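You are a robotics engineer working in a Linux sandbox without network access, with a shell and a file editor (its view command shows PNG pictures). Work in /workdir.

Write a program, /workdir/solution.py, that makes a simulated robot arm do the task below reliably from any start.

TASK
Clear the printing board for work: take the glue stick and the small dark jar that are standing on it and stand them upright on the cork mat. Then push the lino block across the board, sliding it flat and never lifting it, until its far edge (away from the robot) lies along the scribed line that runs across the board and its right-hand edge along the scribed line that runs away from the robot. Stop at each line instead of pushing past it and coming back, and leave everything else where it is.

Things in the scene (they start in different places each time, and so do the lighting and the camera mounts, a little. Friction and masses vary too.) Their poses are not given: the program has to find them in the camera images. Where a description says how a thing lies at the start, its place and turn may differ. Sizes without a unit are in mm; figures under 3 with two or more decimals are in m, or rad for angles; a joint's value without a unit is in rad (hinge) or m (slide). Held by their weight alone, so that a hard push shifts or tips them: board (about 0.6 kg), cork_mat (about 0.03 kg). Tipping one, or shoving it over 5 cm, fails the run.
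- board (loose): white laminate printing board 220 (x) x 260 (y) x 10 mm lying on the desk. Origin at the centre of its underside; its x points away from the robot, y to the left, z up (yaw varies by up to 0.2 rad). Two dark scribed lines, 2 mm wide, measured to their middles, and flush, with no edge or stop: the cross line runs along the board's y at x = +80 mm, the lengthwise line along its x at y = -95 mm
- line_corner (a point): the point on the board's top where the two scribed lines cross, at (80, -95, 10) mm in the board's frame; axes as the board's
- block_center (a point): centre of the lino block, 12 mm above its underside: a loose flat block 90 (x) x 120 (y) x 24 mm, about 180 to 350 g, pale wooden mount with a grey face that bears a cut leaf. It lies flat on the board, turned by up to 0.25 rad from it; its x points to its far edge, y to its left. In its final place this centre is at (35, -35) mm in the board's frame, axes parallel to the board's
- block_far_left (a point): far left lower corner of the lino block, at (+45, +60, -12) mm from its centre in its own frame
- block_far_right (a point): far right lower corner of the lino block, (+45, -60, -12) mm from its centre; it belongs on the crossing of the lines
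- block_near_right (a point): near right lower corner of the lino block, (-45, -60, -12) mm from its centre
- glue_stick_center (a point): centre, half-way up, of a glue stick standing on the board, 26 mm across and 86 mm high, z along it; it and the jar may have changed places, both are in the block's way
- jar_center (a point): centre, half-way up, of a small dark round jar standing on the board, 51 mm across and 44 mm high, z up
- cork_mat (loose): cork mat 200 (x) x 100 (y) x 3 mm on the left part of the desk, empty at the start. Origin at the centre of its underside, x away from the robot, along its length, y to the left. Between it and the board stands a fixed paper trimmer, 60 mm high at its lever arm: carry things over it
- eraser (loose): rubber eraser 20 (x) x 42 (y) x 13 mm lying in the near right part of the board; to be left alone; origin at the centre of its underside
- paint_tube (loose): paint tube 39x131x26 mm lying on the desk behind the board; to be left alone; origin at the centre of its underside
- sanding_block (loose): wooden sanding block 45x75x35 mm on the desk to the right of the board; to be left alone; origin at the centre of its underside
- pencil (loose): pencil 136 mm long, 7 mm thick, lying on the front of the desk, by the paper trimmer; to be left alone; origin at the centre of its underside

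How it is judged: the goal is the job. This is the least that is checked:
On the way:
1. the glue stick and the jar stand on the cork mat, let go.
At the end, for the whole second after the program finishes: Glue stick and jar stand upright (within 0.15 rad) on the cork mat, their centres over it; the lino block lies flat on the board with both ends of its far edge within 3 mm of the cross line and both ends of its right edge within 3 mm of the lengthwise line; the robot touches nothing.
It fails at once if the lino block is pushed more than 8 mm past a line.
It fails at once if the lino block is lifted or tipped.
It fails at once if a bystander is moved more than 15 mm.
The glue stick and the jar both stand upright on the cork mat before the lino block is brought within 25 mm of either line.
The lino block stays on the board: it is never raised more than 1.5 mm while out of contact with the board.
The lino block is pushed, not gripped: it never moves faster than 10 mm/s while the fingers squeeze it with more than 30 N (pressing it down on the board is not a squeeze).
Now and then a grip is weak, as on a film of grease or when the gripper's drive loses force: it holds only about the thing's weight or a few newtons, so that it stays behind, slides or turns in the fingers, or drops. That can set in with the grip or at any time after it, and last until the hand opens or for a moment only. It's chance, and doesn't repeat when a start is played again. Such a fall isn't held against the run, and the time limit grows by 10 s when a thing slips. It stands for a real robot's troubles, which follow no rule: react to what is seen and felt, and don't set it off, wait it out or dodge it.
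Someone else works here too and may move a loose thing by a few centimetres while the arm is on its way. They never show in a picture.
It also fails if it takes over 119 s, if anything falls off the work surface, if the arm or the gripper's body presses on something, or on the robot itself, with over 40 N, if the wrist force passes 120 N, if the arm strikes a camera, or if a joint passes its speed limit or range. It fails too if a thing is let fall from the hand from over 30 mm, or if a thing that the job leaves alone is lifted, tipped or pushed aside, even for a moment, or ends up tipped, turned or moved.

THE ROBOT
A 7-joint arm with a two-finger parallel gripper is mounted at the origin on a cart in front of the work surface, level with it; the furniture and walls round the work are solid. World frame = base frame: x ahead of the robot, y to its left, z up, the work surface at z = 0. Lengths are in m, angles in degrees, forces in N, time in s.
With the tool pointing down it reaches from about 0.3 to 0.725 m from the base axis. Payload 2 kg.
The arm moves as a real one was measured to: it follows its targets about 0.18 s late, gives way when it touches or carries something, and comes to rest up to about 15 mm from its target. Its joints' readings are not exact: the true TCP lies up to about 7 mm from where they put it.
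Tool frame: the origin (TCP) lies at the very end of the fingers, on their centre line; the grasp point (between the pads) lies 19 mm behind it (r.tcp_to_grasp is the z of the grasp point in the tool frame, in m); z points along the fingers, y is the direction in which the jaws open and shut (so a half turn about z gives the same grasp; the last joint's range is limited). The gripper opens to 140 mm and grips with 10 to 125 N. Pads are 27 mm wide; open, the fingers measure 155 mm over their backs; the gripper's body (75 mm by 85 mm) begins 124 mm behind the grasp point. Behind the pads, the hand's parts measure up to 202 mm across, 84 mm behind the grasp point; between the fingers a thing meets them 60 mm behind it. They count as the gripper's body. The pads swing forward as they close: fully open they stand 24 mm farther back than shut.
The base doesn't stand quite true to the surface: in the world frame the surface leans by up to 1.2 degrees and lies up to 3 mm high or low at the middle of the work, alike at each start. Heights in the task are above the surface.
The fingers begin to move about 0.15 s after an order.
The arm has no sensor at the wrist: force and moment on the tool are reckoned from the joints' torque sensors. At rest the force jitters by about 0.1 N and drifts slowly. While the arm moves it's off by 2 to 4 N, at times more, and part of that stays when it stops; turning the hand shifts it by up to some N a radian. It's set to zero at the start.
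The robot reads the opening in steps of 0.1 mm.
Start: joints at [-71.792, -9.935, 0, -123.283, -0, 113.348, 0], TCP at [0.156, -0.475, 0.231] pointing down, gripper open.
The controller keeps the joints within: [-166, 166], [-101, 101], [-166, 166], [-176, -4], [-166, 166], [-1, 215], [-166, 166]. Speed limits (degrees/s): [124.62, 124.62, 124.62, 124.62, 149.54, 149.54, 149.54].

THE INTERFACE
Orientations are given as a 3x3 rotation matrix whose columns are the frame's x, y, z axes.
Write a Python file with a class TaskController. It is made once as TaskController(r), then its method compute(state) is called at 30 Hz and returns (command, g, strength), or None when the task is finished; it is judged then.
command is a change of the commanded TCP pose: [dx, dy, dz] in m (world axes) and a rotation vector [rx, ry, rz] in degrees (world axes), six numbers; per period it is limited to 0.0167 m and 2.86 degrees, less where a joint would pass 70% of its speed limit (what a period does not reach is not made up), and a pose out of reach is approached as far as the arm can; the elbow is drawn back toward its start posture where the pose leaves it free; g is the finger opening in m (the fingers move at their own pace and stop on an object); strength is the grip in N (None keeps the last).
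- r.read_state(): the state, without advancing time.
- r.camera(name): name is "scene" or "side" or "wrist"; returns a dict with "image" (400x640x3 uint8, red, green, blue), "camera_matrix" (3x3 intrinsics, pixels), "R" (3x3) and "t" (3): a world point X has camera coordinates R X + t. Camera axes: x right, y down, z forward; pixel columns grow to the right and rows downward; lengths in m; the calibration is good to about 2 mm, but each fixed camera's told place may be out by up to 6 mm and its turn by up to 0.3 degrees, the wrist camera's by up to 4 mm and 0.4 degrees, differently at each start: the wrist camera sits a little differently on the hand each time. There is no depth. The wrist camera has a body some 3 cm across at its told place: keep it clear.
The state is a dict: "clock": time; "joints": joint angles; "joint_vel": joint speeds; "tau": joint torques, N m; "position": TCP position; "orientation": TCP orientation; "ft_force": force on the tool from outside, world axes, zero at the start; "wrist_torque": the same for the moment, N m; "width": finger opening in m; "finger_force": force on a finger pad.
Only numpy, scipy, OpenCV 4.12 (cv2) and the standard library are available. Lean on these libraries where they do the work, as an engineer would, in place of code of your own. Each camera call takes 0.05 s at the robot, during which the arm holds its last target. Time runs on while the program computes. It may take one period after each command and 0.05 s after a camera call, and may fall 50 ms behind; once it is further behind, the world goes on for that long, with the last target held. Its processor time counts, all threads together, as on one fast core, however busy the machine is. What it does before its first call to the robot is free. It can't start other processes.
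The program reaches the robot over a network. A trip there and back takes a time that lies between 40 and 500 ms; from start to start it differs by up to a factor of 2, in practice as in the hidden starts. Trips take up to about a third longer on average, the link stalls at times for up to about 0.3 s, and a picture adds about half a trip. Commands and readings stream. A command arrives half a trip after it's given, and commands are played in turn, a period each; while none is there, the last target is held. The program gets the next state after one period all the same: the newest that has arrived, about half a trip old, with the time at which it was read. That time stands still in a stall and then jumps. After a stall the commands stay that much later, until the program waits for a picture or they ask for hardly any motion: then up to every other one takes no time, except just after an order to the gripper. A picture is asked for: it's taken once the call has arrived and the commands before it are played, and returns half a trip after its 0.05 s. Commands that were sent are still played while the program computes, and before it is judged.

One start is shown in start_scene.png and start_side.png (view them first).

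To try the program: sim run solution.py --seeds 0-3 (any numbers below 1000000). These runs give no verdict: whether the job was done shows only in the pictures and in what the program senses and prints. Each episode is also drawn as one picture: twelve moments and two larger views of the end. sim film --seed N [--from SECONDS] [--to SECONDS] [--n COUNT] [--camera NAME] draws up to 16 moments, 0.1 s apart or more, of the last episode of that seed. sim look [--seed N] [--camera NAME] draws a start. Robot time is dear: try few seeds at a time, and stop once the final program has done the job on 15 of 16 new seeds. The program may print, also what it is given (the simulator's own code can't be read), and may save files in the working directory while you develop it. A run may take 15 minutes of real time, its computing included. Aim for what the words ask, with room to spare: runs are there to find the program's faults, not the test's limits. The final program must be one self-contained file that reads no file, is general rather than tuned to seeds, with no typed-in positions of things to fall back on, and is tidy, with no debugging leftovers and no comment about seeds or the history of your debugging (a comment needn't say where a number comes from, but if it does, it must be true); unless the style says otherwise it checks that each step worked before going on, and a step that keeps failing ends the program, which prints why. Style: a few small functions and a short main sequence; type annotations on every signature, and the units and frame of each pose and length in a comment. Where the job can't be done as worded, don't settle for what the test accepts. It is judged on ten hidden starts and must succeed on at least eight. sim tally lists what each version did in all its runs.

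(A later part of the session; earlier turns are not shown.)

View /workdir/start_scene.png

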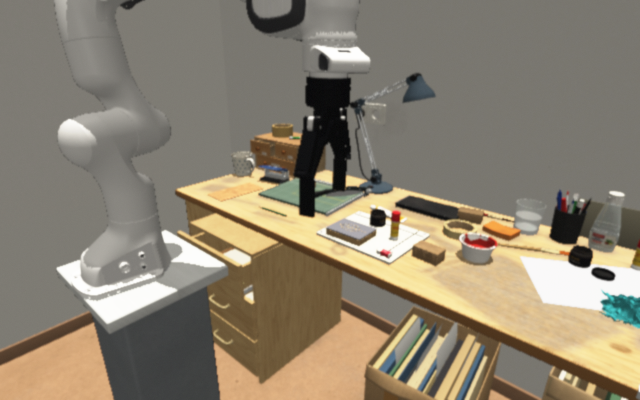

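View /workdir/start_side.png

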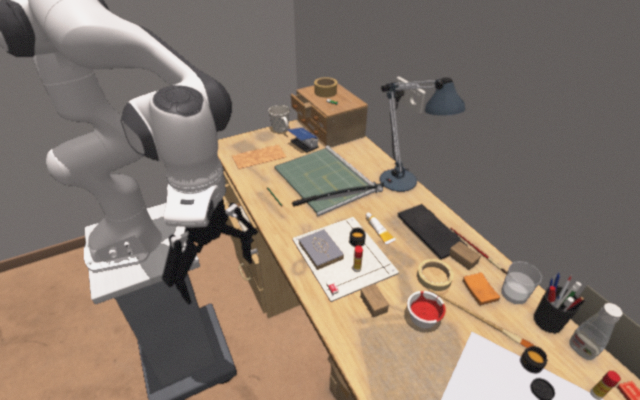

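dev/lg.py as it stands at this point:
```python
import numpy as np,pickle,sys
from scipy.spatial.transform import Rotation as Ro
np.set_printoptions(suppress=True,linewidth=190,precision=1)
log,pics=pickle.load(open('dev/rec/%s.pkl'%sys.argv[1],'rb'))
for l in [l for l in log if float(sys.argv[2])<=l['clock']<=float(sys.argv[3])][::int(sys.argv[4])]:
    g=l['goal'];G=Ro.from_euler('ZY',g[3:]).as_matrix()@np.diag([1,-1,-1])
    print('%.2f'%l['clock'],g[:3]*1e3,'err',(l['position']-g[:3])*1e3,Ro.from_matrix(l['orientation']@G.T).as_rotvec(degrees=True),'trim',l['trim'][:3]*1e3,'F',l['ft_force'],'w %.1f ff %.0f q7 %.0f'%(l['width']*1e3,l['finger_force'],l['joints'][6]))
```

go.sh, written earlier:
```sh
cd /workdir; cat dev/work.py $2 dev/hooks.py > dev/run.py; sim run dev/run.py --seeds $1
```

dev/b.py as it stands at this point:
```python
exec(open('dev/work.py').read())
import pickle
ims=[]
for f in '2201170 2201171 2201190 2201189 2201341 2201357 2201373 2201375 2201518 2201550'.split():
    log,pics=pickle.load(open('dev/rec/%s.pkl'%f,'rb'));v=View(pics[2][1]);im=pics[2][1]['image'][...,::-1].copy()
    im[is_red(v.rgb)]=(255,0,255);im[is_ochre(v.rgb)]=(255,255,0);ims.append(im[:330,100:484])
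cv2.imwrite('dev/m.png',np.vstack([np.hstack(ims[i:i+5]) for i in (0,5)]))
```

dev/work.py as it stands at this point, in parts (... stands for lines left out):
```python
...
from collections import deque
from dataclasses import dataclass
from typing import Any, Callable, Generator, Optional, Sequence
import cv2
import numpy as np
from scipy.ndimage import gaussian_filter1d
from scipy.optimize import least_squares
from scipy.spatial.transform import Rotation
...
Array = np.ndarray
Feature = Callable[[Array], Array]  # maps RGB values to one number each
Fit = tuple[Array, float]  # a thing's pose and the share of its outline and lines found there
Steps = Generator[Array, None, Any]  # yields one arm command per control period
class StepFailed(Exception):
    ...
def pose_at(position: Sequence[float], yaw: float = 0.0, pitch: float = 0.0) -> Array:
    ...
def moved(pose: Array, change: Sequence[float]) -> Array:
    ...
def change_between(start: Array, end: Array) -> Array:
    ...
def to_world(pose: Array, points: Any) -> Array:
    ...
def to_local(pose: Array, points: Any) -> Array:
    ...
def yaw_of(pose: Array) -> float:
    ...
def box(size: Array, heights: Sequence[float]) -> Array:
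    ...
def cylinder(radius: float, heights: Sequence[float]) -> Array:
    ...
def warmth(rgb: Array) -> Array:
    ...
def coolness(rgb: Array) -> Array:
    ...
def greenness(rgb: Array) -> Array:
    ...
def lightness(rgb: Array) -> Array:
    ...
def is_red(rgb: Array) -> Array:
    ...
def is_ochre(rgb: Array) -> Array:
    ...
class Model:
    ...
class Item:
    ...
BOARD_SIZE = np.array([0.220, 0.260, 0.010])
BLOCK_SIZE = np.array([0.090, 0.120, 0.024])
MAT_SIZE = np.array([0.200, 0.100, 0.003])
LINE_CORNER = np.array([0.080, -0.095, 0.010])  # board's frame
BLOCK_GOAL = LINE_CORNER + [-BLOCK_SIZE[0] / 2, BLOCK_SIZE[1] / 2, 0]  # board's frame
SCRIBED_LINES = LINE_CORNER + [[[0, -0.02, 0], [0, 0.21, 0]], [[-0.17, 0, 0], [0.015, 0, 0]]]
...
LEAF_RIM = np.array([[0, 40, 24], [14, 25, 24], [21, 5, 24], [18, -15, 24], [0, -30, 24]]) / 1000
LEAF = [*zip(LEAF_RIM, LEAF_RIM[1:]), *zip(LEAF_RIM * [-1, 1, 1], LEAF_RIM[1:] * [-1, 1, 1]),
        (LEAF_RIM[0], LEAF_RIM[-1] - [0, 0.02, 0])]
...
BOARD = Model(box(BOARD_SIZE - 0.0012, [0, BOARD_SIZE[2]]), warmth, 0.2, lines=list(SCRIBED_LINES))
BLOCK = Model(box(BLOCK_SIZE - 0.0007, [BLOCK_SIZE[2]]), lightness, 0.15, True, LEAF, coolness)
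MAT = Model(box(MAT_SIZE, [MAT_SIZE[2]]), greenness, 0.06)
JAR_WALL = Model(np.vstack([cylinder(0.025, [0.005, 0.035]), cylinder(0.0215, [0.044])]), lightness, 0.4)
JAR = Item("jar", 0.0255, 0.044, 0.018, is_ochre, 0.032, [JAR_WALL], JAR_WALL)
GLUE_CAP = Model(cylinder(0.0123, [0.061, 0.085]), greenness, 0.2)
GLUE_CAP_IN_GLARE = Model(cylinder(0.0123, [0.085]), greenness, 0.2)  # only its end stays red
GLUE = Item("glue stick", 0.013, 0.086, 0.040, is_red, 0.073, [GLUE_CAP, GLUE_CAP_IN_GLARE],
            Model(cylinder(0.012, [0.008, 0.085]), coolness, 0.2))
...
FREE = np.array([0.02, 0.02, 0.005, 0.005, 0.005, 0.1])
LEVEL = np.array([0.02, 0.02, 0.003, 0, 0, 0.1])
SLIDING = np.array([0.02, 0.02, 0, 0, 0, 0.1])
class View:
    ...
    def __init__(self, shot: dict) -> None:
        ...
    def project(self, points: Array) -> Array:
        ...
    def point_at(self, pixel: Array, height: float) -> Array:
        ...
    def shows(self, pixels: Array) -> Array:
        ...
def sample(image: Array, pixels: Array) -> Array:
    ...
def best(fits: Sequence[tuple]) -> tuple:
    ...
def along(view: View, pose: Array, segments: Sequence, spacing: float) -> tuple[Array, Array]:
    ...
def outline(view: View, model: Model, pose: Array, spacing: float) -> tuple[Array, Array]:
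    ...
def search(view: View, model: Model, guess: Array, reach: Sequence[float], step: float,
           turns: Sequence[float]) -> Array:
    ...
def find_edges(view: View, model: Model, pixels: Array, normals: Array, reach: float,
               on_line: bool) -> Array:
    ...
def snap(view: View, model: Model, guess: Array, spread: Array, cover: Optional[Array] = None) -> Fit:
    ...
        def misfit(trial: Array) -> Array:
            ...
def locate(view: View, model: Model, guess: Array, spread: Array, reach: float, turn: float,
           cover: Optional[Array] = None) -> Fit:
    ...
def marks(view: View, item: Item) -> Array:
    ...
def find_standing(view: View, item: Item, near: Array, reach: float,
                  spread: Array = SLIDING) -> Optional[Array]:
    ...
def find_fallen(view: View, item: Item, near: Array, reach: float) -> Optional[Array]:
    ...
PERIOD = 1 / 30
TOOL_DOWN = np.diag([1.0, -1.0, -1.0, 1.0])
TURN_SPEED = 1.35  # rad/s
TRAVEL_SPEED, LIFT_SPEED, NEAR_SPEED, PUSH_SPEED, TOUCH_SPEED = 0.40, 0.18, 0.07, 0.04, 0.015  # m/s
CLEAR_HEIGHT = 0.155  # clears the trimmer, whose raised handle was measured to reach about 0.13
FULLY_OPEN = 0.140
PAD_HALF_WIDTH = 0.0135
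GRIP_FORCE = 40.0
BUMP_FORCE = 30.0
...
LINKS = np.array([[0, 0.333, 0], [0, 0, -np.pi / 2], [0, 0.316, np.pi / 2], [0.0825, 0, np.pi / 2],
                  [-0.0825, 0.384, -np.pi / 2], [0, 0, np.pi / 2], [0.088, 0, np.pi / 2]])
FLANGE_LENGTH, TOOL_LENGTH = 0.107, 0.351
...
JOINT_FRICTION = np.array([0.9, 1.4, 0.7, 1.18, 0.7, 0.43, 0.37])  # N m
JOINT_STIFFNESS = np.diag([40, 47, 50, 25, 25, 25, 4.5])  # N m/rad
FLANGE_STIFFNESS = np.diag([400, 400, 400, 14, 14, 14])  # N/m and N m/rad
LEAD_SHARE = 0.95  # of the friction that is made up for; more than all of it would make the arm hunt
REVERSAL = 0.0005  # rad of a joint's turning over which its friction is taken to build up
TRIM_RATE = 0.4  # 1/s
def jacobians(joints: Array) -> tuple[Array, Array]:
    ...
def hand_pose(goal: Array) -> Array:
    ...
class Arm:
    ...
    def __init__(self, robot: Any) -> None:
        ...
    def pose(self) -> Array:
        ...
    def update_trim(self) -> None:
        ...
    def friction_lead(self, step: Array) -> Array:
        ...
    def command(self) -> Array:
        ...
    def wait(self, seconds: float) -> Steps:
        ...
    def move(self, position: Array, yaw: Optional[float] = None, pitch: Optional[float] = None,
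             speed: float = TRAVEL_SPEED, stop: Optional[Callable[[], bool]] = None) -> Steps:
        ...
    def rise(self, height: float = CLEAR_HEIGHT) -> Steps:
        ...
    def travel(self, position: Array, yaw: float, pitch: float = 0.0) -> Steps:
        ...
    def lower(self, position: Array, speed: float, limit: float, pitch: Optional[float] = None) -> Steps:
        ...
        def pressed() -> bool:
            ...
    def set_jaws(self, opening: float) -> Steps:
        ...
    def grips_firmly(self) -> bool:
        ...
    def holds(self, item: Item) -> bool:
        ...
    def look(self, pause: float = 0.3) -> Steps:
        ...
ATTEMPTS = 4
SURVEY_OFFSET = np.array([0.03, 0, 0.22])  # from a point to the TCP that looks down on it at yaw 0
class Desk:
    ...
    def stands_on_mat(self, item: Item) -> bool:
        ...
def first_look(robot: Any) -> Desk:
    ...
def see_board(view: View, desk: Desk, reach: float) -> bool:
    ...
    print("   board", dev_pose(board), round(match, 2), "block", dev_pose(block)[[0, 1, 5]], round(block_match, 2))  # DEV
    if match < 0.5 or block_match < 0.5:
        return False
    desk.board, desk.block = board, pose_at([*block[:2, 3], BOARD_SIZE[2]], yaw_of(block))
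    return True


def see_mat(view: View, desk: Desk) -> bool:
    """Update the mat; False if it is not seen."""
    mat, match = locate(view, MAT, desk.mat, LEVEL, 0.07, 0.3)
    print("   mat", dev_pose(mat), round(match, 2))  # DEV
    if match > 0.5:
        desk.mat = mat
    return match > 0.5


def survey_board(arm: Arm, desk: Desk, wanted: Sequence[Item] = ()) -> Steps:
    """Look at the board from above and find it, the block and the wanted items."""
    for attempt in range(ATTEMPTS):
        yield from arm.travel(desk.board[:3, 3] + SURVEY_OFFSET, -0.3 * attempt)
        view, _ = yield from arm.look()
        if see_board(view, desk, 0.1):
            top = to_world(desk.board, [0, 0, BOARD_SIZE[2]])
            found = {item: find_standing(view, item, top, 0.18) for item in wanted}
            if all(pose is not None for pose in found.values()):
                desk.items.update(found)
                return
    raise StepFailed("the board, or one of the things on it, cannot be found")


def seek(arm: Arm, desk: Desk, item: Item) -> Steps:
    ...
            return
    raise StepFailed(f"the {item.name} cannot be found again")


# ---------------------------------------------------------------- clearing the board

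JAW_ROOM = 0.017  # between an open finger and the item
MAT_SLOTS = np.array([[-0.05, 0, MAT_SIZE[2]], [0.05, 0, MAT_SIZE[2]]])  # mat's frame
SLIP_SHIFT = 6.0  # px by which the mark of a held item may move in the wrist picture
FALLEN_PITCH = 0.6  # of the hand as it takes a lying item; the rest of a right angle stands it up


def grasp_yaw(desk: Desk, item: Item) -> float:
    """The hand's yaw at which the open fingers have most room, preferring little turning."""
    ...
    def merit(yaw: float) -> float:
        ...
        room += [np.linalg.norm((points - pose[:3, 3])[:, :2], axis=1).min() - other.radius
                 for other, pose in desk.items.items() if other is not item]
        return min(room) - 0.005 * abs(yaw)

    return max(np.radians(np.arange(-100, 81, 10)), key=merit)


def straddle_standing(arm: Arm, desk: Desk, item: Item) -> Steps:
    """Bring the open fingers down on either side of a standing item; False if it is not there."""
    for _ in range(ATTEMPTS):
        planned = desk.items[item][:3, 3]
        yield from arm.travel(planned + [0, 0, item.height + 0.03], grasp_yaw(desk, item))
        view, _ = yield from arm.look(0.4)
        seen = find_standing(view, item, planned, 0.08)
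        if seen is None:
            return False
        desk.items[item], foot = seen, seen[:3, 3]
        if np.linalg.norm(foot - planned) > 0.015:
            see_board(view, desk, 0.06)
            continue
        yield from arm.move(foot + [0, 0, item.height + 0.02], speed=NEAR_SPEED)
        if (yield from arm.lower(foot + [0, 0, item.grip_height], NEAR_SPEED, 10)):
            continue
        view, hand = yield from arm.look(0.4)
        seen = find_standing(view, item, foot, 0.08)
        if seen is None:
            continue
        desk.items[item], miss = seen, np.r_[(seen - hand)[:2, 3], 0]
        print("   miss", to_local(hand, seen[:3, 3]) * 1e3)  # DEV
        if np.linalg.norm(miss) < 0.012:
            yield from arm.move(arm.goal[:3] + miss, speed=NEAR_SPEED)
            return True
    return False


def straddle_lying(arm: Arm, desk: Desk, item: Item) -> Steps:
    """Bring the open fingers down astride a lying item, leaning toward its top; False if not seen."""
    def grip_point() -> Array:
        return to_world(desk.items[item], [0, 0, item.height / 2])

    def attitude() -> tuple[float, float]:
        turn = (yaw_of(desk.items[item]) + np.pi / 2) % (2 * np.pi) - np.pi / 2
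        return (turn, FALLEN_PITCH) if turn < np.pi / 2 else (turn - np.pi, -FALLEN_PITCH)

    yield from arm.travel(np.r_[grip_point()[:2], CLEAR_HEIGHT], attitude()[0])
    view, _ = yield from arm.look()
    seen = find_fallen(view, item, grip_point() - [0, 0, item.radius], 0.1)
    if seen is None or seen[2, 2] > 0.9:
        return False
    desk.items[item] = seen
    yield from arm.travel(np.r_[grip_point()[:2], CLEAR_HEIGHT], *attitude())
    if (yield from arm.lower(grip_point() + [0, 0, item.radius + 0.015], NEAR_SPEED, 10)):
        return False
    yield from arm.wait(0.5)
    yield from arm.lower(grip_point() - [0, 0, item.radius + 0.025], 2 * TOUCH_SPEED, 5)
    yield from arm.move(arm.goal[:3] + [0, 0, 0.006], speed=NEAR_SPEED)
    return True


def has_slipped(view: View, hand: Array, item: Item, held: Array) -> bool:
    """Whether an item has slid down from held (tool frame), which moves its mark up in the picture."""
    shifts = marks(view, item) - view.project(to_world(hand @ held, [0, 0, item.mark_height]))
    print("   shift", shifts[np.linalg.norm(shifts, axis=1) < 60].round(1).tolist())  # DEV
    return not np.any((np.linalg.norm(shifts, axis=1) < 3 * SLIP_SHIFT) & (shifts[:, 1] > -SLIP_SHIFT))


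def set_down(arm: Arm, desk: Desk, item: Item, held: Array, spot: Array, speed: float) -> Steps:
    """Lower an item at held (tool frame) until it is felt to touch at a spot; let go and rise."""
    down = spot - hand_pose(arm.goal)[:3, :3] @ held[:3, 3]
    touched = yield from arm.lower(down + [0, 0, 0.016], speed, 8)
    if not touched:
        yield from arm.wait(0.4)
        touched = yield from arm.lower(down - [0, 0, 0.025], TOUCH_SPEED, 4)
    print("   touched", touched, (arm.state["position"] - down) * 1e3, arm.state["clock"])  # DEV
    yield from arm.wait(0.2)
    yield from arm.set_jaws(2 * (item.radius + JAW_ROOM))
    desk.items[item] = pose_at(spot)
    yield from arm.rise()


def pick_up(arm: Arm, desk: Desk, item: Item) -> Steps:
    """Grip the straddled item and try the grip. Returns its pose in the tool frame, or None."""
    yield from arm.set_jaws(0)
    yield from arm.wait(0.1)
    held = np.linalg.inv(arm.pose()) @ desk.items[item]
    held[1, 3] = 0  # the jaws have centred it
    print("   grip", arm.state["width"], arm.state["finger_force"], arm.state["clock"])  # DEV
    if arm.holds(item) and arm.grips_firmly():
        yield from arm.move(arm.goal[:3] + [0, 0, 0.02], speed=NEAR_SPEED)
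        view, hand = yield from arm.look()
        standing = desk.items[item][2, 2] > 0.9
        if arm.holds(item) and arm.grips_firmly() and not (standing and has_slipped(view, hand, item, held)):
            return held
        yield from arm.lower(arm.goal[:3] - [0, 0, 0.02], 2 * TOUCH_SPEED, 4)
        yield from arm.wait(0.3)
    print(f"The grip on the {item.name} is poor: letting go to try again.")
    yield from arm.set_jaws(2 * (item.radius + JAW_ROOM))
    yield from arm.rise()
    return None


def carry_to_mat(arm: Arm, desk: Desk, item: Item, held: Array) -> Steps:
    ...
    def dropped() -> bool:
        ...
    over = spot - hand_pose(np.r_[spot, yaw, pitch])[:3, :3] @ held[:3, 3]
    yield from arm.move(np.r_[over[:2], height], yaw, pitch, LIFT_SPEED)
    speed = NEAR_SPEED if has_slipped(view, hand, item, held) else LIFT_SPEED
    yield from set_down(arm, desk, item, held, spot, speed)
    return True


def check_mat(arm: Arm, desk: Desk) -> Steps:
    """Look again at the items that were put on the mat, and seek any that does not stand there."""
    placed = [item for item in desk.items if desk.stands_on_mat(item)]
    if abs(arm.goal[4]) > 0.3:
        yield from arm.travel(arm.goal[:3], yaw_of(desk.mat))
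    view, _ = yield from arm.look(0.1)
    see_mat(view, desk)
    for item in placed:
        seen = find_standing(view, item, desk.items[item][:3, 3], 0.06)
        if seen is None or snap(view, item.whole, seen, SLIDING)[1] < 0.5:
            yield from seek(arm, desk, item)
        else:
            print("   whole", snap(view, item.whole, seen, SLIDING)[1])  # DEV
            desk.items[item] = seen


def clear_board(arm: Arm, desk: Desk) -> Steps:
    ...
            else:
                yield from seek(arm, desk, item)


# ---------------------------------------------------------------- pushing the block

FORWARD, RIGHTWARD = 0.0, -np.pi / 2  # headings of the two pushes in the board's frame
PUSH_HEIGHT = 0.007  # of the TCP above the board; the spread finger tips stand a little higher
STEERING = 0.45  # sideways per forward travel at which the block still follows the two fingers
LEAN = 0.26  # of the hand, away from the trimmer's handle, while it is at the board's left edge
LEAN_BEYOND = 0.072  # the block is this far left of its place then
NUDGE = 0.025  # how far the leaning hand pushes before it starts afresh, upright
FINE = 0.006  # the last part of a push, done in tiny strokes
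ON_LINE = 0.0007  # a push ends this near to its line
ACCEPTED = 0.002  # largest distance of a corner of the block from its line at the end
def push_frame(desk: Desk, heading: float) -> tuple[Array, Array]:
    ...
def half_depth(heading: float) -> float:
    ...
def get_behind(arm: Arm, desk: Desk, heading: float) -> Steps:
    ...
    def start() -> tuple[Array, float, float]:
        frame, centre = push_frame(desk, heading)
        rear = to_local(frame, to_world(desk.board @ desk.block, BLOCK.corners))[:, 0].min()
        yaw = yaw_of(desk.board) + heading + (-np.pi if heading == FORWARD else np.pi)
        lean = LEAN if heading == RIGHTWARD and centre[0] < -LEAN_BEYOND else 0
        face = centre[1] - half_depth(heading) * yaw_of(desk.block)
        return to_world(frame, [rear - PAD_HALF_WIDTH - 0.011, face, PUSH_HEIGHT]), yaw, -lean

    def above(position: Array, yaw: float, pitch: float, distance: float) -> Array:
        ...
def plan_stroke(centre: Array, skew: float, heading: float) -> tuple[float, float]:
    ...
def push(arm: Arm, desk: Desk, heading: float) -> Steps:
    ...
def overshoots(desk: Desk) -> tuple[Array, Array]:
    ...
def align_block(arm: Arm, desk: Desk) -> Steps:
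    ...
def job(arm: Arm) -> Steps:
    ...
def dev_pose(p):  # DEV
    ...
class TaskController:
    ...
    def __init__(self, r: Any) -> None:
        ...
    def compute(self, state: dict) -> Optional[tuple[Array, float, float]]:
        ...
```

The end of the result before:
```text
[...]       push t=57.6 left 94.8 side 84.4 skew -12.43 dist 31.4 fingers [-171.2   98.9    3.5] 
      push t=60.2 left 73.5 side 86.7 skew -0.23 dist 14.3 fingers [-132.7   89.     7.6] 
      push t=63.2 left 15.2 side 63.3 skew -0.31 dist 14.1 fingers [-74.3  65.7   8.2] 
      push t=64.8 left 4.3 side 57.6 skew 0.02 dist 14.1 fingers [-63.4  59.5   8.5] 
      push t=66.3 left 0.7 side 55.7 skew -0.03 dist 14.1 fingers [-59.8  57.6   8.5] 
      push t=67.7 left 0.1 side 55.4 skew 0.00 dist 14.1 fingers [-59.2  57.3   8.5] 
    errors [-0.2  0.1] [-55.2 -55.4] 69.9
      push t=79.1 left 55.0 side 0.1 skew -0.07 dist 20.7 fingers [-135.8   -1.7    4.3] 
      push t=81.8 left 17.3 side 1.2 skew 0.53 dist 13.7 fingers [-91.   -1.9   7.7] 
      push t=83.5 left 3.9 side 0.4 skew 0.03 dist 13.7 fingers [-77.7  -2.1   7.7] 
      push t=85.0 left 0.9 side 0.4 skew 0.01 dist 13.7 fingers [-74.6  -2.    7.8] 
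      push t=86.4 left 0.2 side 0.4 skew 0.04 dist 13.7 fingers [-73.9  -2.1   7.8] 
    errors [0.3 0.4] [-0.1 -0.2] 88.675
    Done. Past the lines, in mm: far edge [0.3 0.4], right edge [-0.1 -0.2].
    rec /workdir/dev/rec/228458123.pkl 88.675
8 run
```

```bash
cd /workdir; python3 dev/lg.py 228458123 9 13 2 | cut -c1-30,100-; grep -A14 "seed 8:" dev/o.txt; sim tally
```

```text
9.03 [ 551.  -448.    56.9] er3. ] w 56.0 ff 0 q7 -18
9.09 [ 551.  -448.    56.9] er2.6] w 39.7 ff 0 q7 -18
9.15 [ 551.  -448.    56.9] er1.8] w 25.4 ff 11 q7 -18
9.22 [ 551.  -448.    56.9] er0.2] w 24.5 ff 39 q7 -18
9.28 [ 551.  -448.    56.9] er1.7] w 24.5 ff 39 q7 -18
9.36 [ 551.  -448.    57.2] er2. ] w 24.5 ff 39 q7 -18
9.42 [ 551.  -448.    58.5] er2.1] w 25.2 ff 18 q7 -18
9.49 [ 551. -448.   61.] err [] w 25.5 ff 11 q7 -18
9.56 [ 551.  -448.    64.8] er1.5] w 25.5 ff 11 q7 -18
9.62 [ 551. -448.   69.] err [1.6] w 25.5 ff 11 q7 -18
9.69 [ 551.  -448.    72.7] er  -1.5] w 25.5 ff 11 q7 -18
9.75 [ 551.  -448.    75.3] er5 -1.6] w 25.5 ff 11 q7 -18
9.83 [ 551.  -448.    76.5] er7 -1.5] w 25.5 ff 11 q7 -18
9.89 [ 551.  -448.    76.9] er3 -1.5] w 25.5 ff 11 q7 -18
9.96 [ 551.  -448.    76.9] er9 -3.4] w 25.5 ff 11 q7 -18
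10.03 [ 551.  -448.    76.9] e.6 -4.8] w 25.5 ff 11 q7 -18
10.07 [ 551.  -448.    76.9] e-3.2] w 25.5 ff 11 q7 -18
10.16 [ 551.  -448.    76.9] e-1.3] w 25.5 ff 11 q7 -18
10.22 [ 551.  -448.    76.9] e5] w 25.5 ff 11 q7 -18
10.63 [ 551.  -448.    76.8] e3] w 25.5 ff 11 q7 -19
10.70 [ 551.  -448.    76.3] e3] w 25.5 ff 11 q7 -19
10.76 [ 551.  -448.    75.2] e1] w 25.5 ff 11 q7 -19
10.82 [ 551.  -448.    73.5] e2] w 25.5 ff 11 q7 -19
10.89 [ 551.  -448.    71.6] e1] w 25.5 ff 11 q7 -19
10.97 [ 551.  -448.    69.7] e2] w 25.5 ff 11 q7 -19
11.02 [ 551.  -448.    67.8] e-1.9] w 25.5 ff 11 q7 -19
11.09 [ 551.  -448.    65.9] e-1.8] w 25.5 ff 11 q7 -19
11.16 [ 551. -448.   64.] err -1.3] w 25.5 ff 11 q7 -19
11.22 [ 551.  -448.    62.1] e.4 -0.7] w 25.5 ff 11 q7 -19
11.28 [ 551.  -448.    60.2] e.9  0.1] w 25.5 ff 11 q7 -19
11.37 [ 551.  -448.    58.6] e-1.1] w 25.5 ff 11 q7 -19
11.43 [ 551.  -448.    57.4] e-0.7] w 25.5 ff 11 q7 -19
11.49 [ 551. -448.   57.] err 8] w 25.5 ff 11 q7 -19
11.56 [ 551.  -448.    56.9] e-1.9] w 25.5 ff 11 q7 -19
11.61 [ 551.  -448.    56.9] e-1. ] w 25.5 ff 11 q7 -19
11.69 [ 551.  -448.    56.9] e-2. ] w 25.5 ff 11 q7 -19
11.76 [ 551.  -448.    56.9] e-2.8] w 25.5 ff 11 q7 -19
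11.83 [ 551.  -448.    56.9] e.8 -1.4] w 25.5 ff 11 q7 -19
11.89 [ 551.  -448.    56.9] e.1 -2. ] w 25.5 ff 11 q7 -19
11.96 [ 551.  -448.    56.9] e.2 -2.3] w 25.5 ff 11 q7 -19
12.03 [ 551.  -448.    56.9] e.5 -2.5] w 25.5 ff 11 q7 -19
12.09 [ 551.  -448.    56.9] e.4 -2.4] w 25.5 ff 11 q7 -19
12.17 [ 551.  -448.    56.9] e.  -2.2] w 25.5 ff 11 q7 -19
12.22 [ 551.  -448.    56.9] e.  -2.1] w 25.5 ff 11 q7 -19
12.29 [ 551.  -448.    56.9] e.3 -2.3] w 35.4 ff 0 q7 -19
12.36 [ 551.  -448.    56.9] e.3 -1.8] w 52.1 ff 0 q7 -19
12.43 [ 551. -448.   57.] err -1.7] w 59.9 ff 0 q7 -19
12.49 [ 551.  -448.    57.8] e.  -1.3] w 60.0 ff 0 q7 -19
12.56 [ 551. -448.   60.] err -1.7] w 60.0 ff 0 q7 -19
12.62 [ 551.  -448.    64.6] e.1 -1.6] w 60.0 ff 0 q7 -19
12.69 [ 551.  -448.    71.6] e -0.3 -1.3] w 60.0 ff 0 q7 -19
12.76 [ 551.  -448.    80.9] e -0.4 -1.3] w 60.0 ff 0 q7 -19
12.82 [ 551.  -448.    91.6] e -0.7 -1.6] w 60.0 ff 0 q7 -19
12.88 [ 551.  -448.   103.1] e -0.8 -1.5] w 60.0 ff 0 q7 -19
12.96 [ 551.  -448.   114.6] e -0.6 -1.1] w 60.0 ff 0 q7 -19
seed 8: ran (80.29 s, 0.74 s of it while the program computed)
  peaks (forces smoothed over 0.04 s; joint_speed as a share of its limit): {'wrist_N': 5.28, 'joint_speed': 0.5}; upsets: ['cork_mat was moved 16 mm at 16.9 s']
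  printed:
       board [ 538.6 -334.5    5.9   -0.4   -1.5    7.6] 0.92 block [-57.9  49.7  -6.9] 0.88
       standing glue stick [ 583.8 -319.8   15.9] 1.0
       standing jar [ 533.5 -413.    15.9] 1.0
       standing glue stick [ 583.3 -320.3   15.9] 1.0
       standing glue stick [ 582.8 -320.6   15.9] 1.0
       miss [ 0.6 -3.  36.9]
       grip 0.024505 39.063527114230965 9.6583
       shift [[-2.2, 1.1]]
       mat [523.5 284.3   1.7   0.    0.   -2. ] 0.86
       shift [[-2.3, 1.7]]
       touched True [ 1.9 -3.4 -0.8] 19.525
       mat [531.9 299.5   2.8   0.    0.   -2. ] 0.77
version 1, dev/p0.py: 1 runs, on seeds 0; peak wrist force 0 N, highest fall 0 mm, largest shift of a thing to be left alone 0 mm
version 2, dev/p1.py: 2 runs, on seeds 0-1; peak wrist force 1 N, highest fall 0 mm, largest shift of a thing to be left alone 0 mm
version 3, dev/run.py: 1 runs, on seeds 0; peak wrist force 83 N, highest fall 1 mm, largest shift of a thing to be left alone 0 mm
version 4, dev/run.py: 10 runs, on seeds 2-11; peak wrist force 3 N, highest fall 0 mm, largest shift of a thing to be left alone 0 mm
version 5, dev/run.py: 1 runs, on seeds 0; peak wrist force 7 N, highest fall 0 mm, largest shift of a thing to be left alone 0 mm
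version 6, dev/run.py: 1 runs, on seeds 1; peak wrist force 2 N, highest fall 0 mm, largest shift of a thing to be left alone 0 mm
version 7, dev/run.py: 2 runs, on seeds 0-1; peak wrist force 6 N, highest fall 0 mm, largest shift of a thing to be left alone 0 mm
version 8, dev/run.py: 8 runs, on seeds 2-9; peak wrist force 9 N, highest fall 0 mm, largest shift of a thing to be left alone 0 mm
The program as it stands hasn't run.
```

```bash
cd /workdir; python3 - <<'E'
s=open('dev/work.py').read()
def rep(a,b):
    global s
    assert s.count(a)==1,(s.count(a),a)
    s=s.replace(a,b)
def between(a,b,new):
    global s
    i=s.index(a);j=s.index(b,i);s=s[:i]+new+s[j:]
rep("PUSH_HEIGHT = 0.007","PUSH_HEIGHT = 0.009")
rep("PAD_HALF_WIDTH - 0.011","PAD_HALF_WIDTH - 0.014")
rep("[[-0.05, 0, MAT_SIZE[2]], [0.05, 0, MAT_SIZE[2]]]","[[-0.043, 0, MAT_SIZE[2]], [0.043, 0, MAT_SIZE[2]]]")
between("def see_mat","def survey_board",'''def see_mat(view: View, desk: Desk) -> bool:
    """Update the mat, and with it what stands on it; False if it is not seen."""
    mat, match = locate(view, MAT, desk.mat, LEVEL, 0.07, 0.3)
    print("   mat", dev_pose(mat), round(match, 2))  # DEV
    if match < 0.55:
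        return False
    for item in filter(desk.stands_on_mat, desk.items):
        desk.items[item] = mat @ np.linalg.inv(desk.mat) @ desk.items[item]
    desk.mat = mat
    return True


''')
between("def straddle_standing","def straddle_lying",'''def straddle_standing(arm: Arm, desk: Desk, item: Item) -> Steps:
    """Bring the open fingers down on either side of a standing item; False if it is not there."""
    for _ in range(2 * ATTEMPTS):
        foot = desk.items[item][:3, 3]
        above = np.linalg.norm(arm.goal[:2] - foot[:2]) < 0.012
        if not above:
            yield from arm.travel(foot + [0, 0, item.height + 0.03], grasp_yaw(desk, item))
        elif arm.goal[2] > foot[2] + item.height:
            yield from arm.move(foot + [0, 0, item.height + 0.02], speed=NEAR_SPEED)
            if (yield from arm.lower(foot + [0, 0, item.grip_height], NEAR_SPEED, 10)):
                return False
        view, hand = yield from arm.look(0.4)
        seen = find_standing(view, item, foot, 0.08)
        if seen is None:
            return False
        desk.items[item], miss = seen, np.r_[(seen - hand)[:2, 3], 0]
        print("   miss", to_local(hand, seen[:3, 3]) * 1e3)  # DEV
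        if np.linalg.norm(seen[:3, 3] - foot) > 0.012:  # it has been moved, and the block may have too
            see_board(view, desk, 0.06)
        elif above:
            yield from arm.move(arm.goal[:3] + miss, speed=NEAR_SPEED)
            return True
    return False


''')
between("def set_down","def check_mat",'''def let_go(arm: Arm, item: Item, height: float) -> Steps:
    """Lower the hand slowly until the item is felt to touch, at about a height of the TCP, and open it."""
    touched = yield from arm.lower(np.r_[arm.goal[:2], height - 0.025], TOUCH_SPEED, 4)
    print("   touched", touched, (arm.state["position"][2] - height) * 1e3, arm.state["clock"])  # DEV
    yield from arm.wait(0.2)
    yield from arm.set_jaws(2 * (item.radius + JAW_ROOM))


def pick_up(arm: Arm, desk: Desk, item: Item) -> Steps:
    """Grip the straddled item and lift it clear. Returns its pose in the tool frame, or None."""
    def weak() -> bool:
        return not (arm.holds(item) and arm.grips_firmly())

    yield from arm.set_jaws(0)
    yield from arm.wait(0.1)
    start, standing = arm.goal[:3], desk.items[item][2, 2] > 0.9
    held = np.linalg.inv(arm.pose()) @ desk.items[item]
    held[1, 3] = 0  # the jaws have centred it
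    print("   grip", arm.state["width"], arm.state["finger_force"], arm.state["clock"])  # DEV
    if not (yield from arm.move(start + [0, 0, 0.02], speed=NEAR_SPEED, stop=weak)):
        view, hand = yield from arm.look()
        if not (standing and has_slipped(view, hand, item, held)):
            top = np.r_[start[:2], CLEAR_HEIGHT + np.linalg.norm(held[:3, 3])]
            if not (yield from arm.move(top, speed=LIFT_SPEED, stop=weak)):
                return held
    print(f"The grip on the {item.name} is poor: letting go to try again.")
    if arm.holds(item) and not (yield from arm.lower(start + [0, 0, 0.01], NEAR_SPEED, 6)):
        yield from arm.lower(start - [0, 0, 0.004], TOUCH_SPEED, 4)
        yield from arm.wait(0.4)
    yield from arm.set_jaws(2 * (item.radius + JAW_ROOM))
    return None


def set_down(arm: Arm, desk: Desk, item: Item, held: Array, speed: float) -> Steps:
    """Stand an item at held (tool frame) on the free part of the mat, let go and rise."""
    others = [pose[:3, 3] for other, pose in desk.items.items() if other is not item]
    slot = max(MAT_SLOTS, key=lambda slot: min(0.2, *np.linalg.norm(to_world(desk.mat, slot) - others, axis=1)))
    pitch = -np.arctan2(held[0, 2], -held[2, 2])  # stands the item upright
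    leaning = abs(pitch) > 0.3
    yaw = yaw_of(desk.mat) - leaning * np.sign(pitch) * np.pi / 2  # a hand that leans, leans to the right

    def standing() -> Array:
        return to_world(desk.mat, slot) - hand_pose(np.r_[slot, yaw, pitch])[:3, :3] @ held[:3, 3]

    yield from arm.move(np.r_[standing()[:2], arm.goal[2]], yaw, pitch, LIFT_SPEED)
    if not (yield from arm.lower(standing() + [0, 0, 0.016], speed, 8)):
        view, _ = yield from arm.look(0.2)
        if not leaning and see_mat(view, desk) and np.linalg.norm(standing()[:2] - arm.goal[:2]) > 0.008:
            yield from arm.move(np.r_[standing()[:2], arm.goal[2]], speed=NEAR_SPEED)
        touched = yield from arm.lower(np.r_[arm.goal[:2], standing()[2] - 0.02], TOUCH_SPEED, 4)
        print("   touched", touched, (arm.state["position"] - standing()) * 1e3, arm.state["clock"])  # DEV
    yield from arm.wait(0.2)
    yield from arm.set_jaws(2 * (item.radius + JAW_ROOM))
    desk.items[item] = pose_at(to_world(desk.mat, slot))
    yield from arm.rise()
    if leaning:
        yield from arm.travel(arm.goal[:3], yaw_of(desk.mat))


def carry_to_mat(arm: Arm, desk: Desk, item: Item, held: Array) -> Steps:
    """Carry an item at held (tool frame) over the trimmer and stand it on the mat; False if it drops."""
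    lookout = np.r_[to_world(desk.mat, MAT_SLOTS[1])[:2], arm.goal[2]]
    yield from arm.move(lookout, yaw_of(desk.mat), 0, stop=lambda: not arm.holds(item))
    desk.items[item] = pose_at(arm.state["position"] + [0, 0, 0])
    view, hand = yield from arm.look()
    if not arm.holds(item):
        print(f"The {item.name} has dropped from the hand.")
        return False
    if not see_mat(view, desk):
        raise StepFailed("the cork mat cannot be found")
    yield from set_down(arm, desk, item, held, NEAR_SPEED if has_slipped(view, hand, item, held) else LIFT_SPEED)
    return True


''')
between("def let_go","def pick_up","")
rep(" + [0, 0, 0])\n    view",")\n    view")
rep('''    if abs(arm.goal[4]) > 0.3:
        yield from arm.travel(arm.goal[:3], yaw_of(desk.mat))
''','')
open('dev/work.py','w').write(s)
E
cat > dev/drop.py <<'E'

_carry=carry_to_mat; _done=set(); DROP={'glue stick':Y1,'jar':Y2}
def carry_to_mat(arm,desk,item,held):
    g=_carry(arm,desk,item,held)
    while True:
        try: c=next(g)
        except StopIteration as e: return e.value
        if item not in _done and arm.state['position'][1]>DROP[item.name]:
            _done.add(item); arm.opening=2.7*item.radius; print('DROP',arm.state['clock'])
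        yield c
def align_block(arm,desk):
    yield from arm.wait(.1)
E
sed 's/Y1/0.12/;s/Y2/0.1/' dev/drop.py > dev/d1.py; bash dev/go.sh 3 dev/d1.py
```

```text
seed 3: ran (48.79 s, 3.59 s of it while the program computed)
  peaks (forces smoothed over 0.04 s; joint_speed as a share of its limit): {'wrist_N': 5.71, 'joint_speed': 0.53}; upsets: ['cork_mat was moved 25 mm at 14.2 s']
  printed:
    /workdir/dev/run.py:583: UserWarning: Gimbal lock detected. Setting third angle to zero since it is not possible to uniquely determine all angles.
      pose = find_fallen(view, item, spot, 0.25)
       board [ 548.9 -341.7    7.2   -0.9   -1.5    3.1] 0.92 block [-48.6  40.7   0.5] 0.81
       standing glue stick [ 599.  -314.6   17.2] 1.0
       standing jar [ 538.6 -418.    17.2] 0.96
       standing glue stick [ 598.7 -314.5   17.2] 1.0
       miss [  2.5  -9.6 113. ]
       standing glue stick [ 598.2 -314.3   17.2] 1.0
       miss [ 0.7 -2.8 37.4]
       grip 0.024505 38.992638339768746 9.7583
       shift [[-0.2, 1.4]]
    DROP 14.2333
    The glue stick has dropped from the hand.
       standing glue stick [541.7 318.   -1. ] 0.96
       lying glue stick [ 587.8  268.8    2.5 -117.8   90.     0. ] 0.36 0.75
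       standing jar [ 535.1 -417.8   17.2] 1.0
       miss [-3.5 12.1 67. ]
       standing jar [ 534.8 -417.2   17.2] 1.0
       miss [ 0.6  4.6 15.8]
       grip 0.0464 40.766066802316345 24.6833
    The grip on the jar is poor: letting go to try again.
       standing jar [ 528.3 -420.8   17.2] 1.0
       miss [-2.6  1.1 23.3]
       grip 0.045965 40.50667396746576 29.3667
       shift [[0.4, 0.1]]
    DROP 34.0667
    The jar has dropped from the hand.
       standing jar [741.  275.6  55.8] 0.19
       lying jar [ 820.8  283.2   33.2 -179.9   90.     0. ] 0.29 False
       standing jar [506.  537.1   6.9] 0.25
       lying jar [674.8 441.8   9.4  -8.8  90.    0. ] 0.59 False
       standing jar [551.4 390.7   7.3] 0.13
       lying jar [559.5 361.7  32.8 -89.4  90.    0. ] 0.42 False
       standing jar False 0
       lying jar False 0 False
       standing jar [681.  453.4   7.2] 0.27
       lying jar [683.  425.3  32.6 -82.6  90.    0. ] 0.44 False
    Stopped: the jar cannot be found again.
    rec /workdir/dev/rec/231837252.pkl 45.2417
seed 3 drawn, picture: /workdir/pics/film_27_3.png
1 run
```

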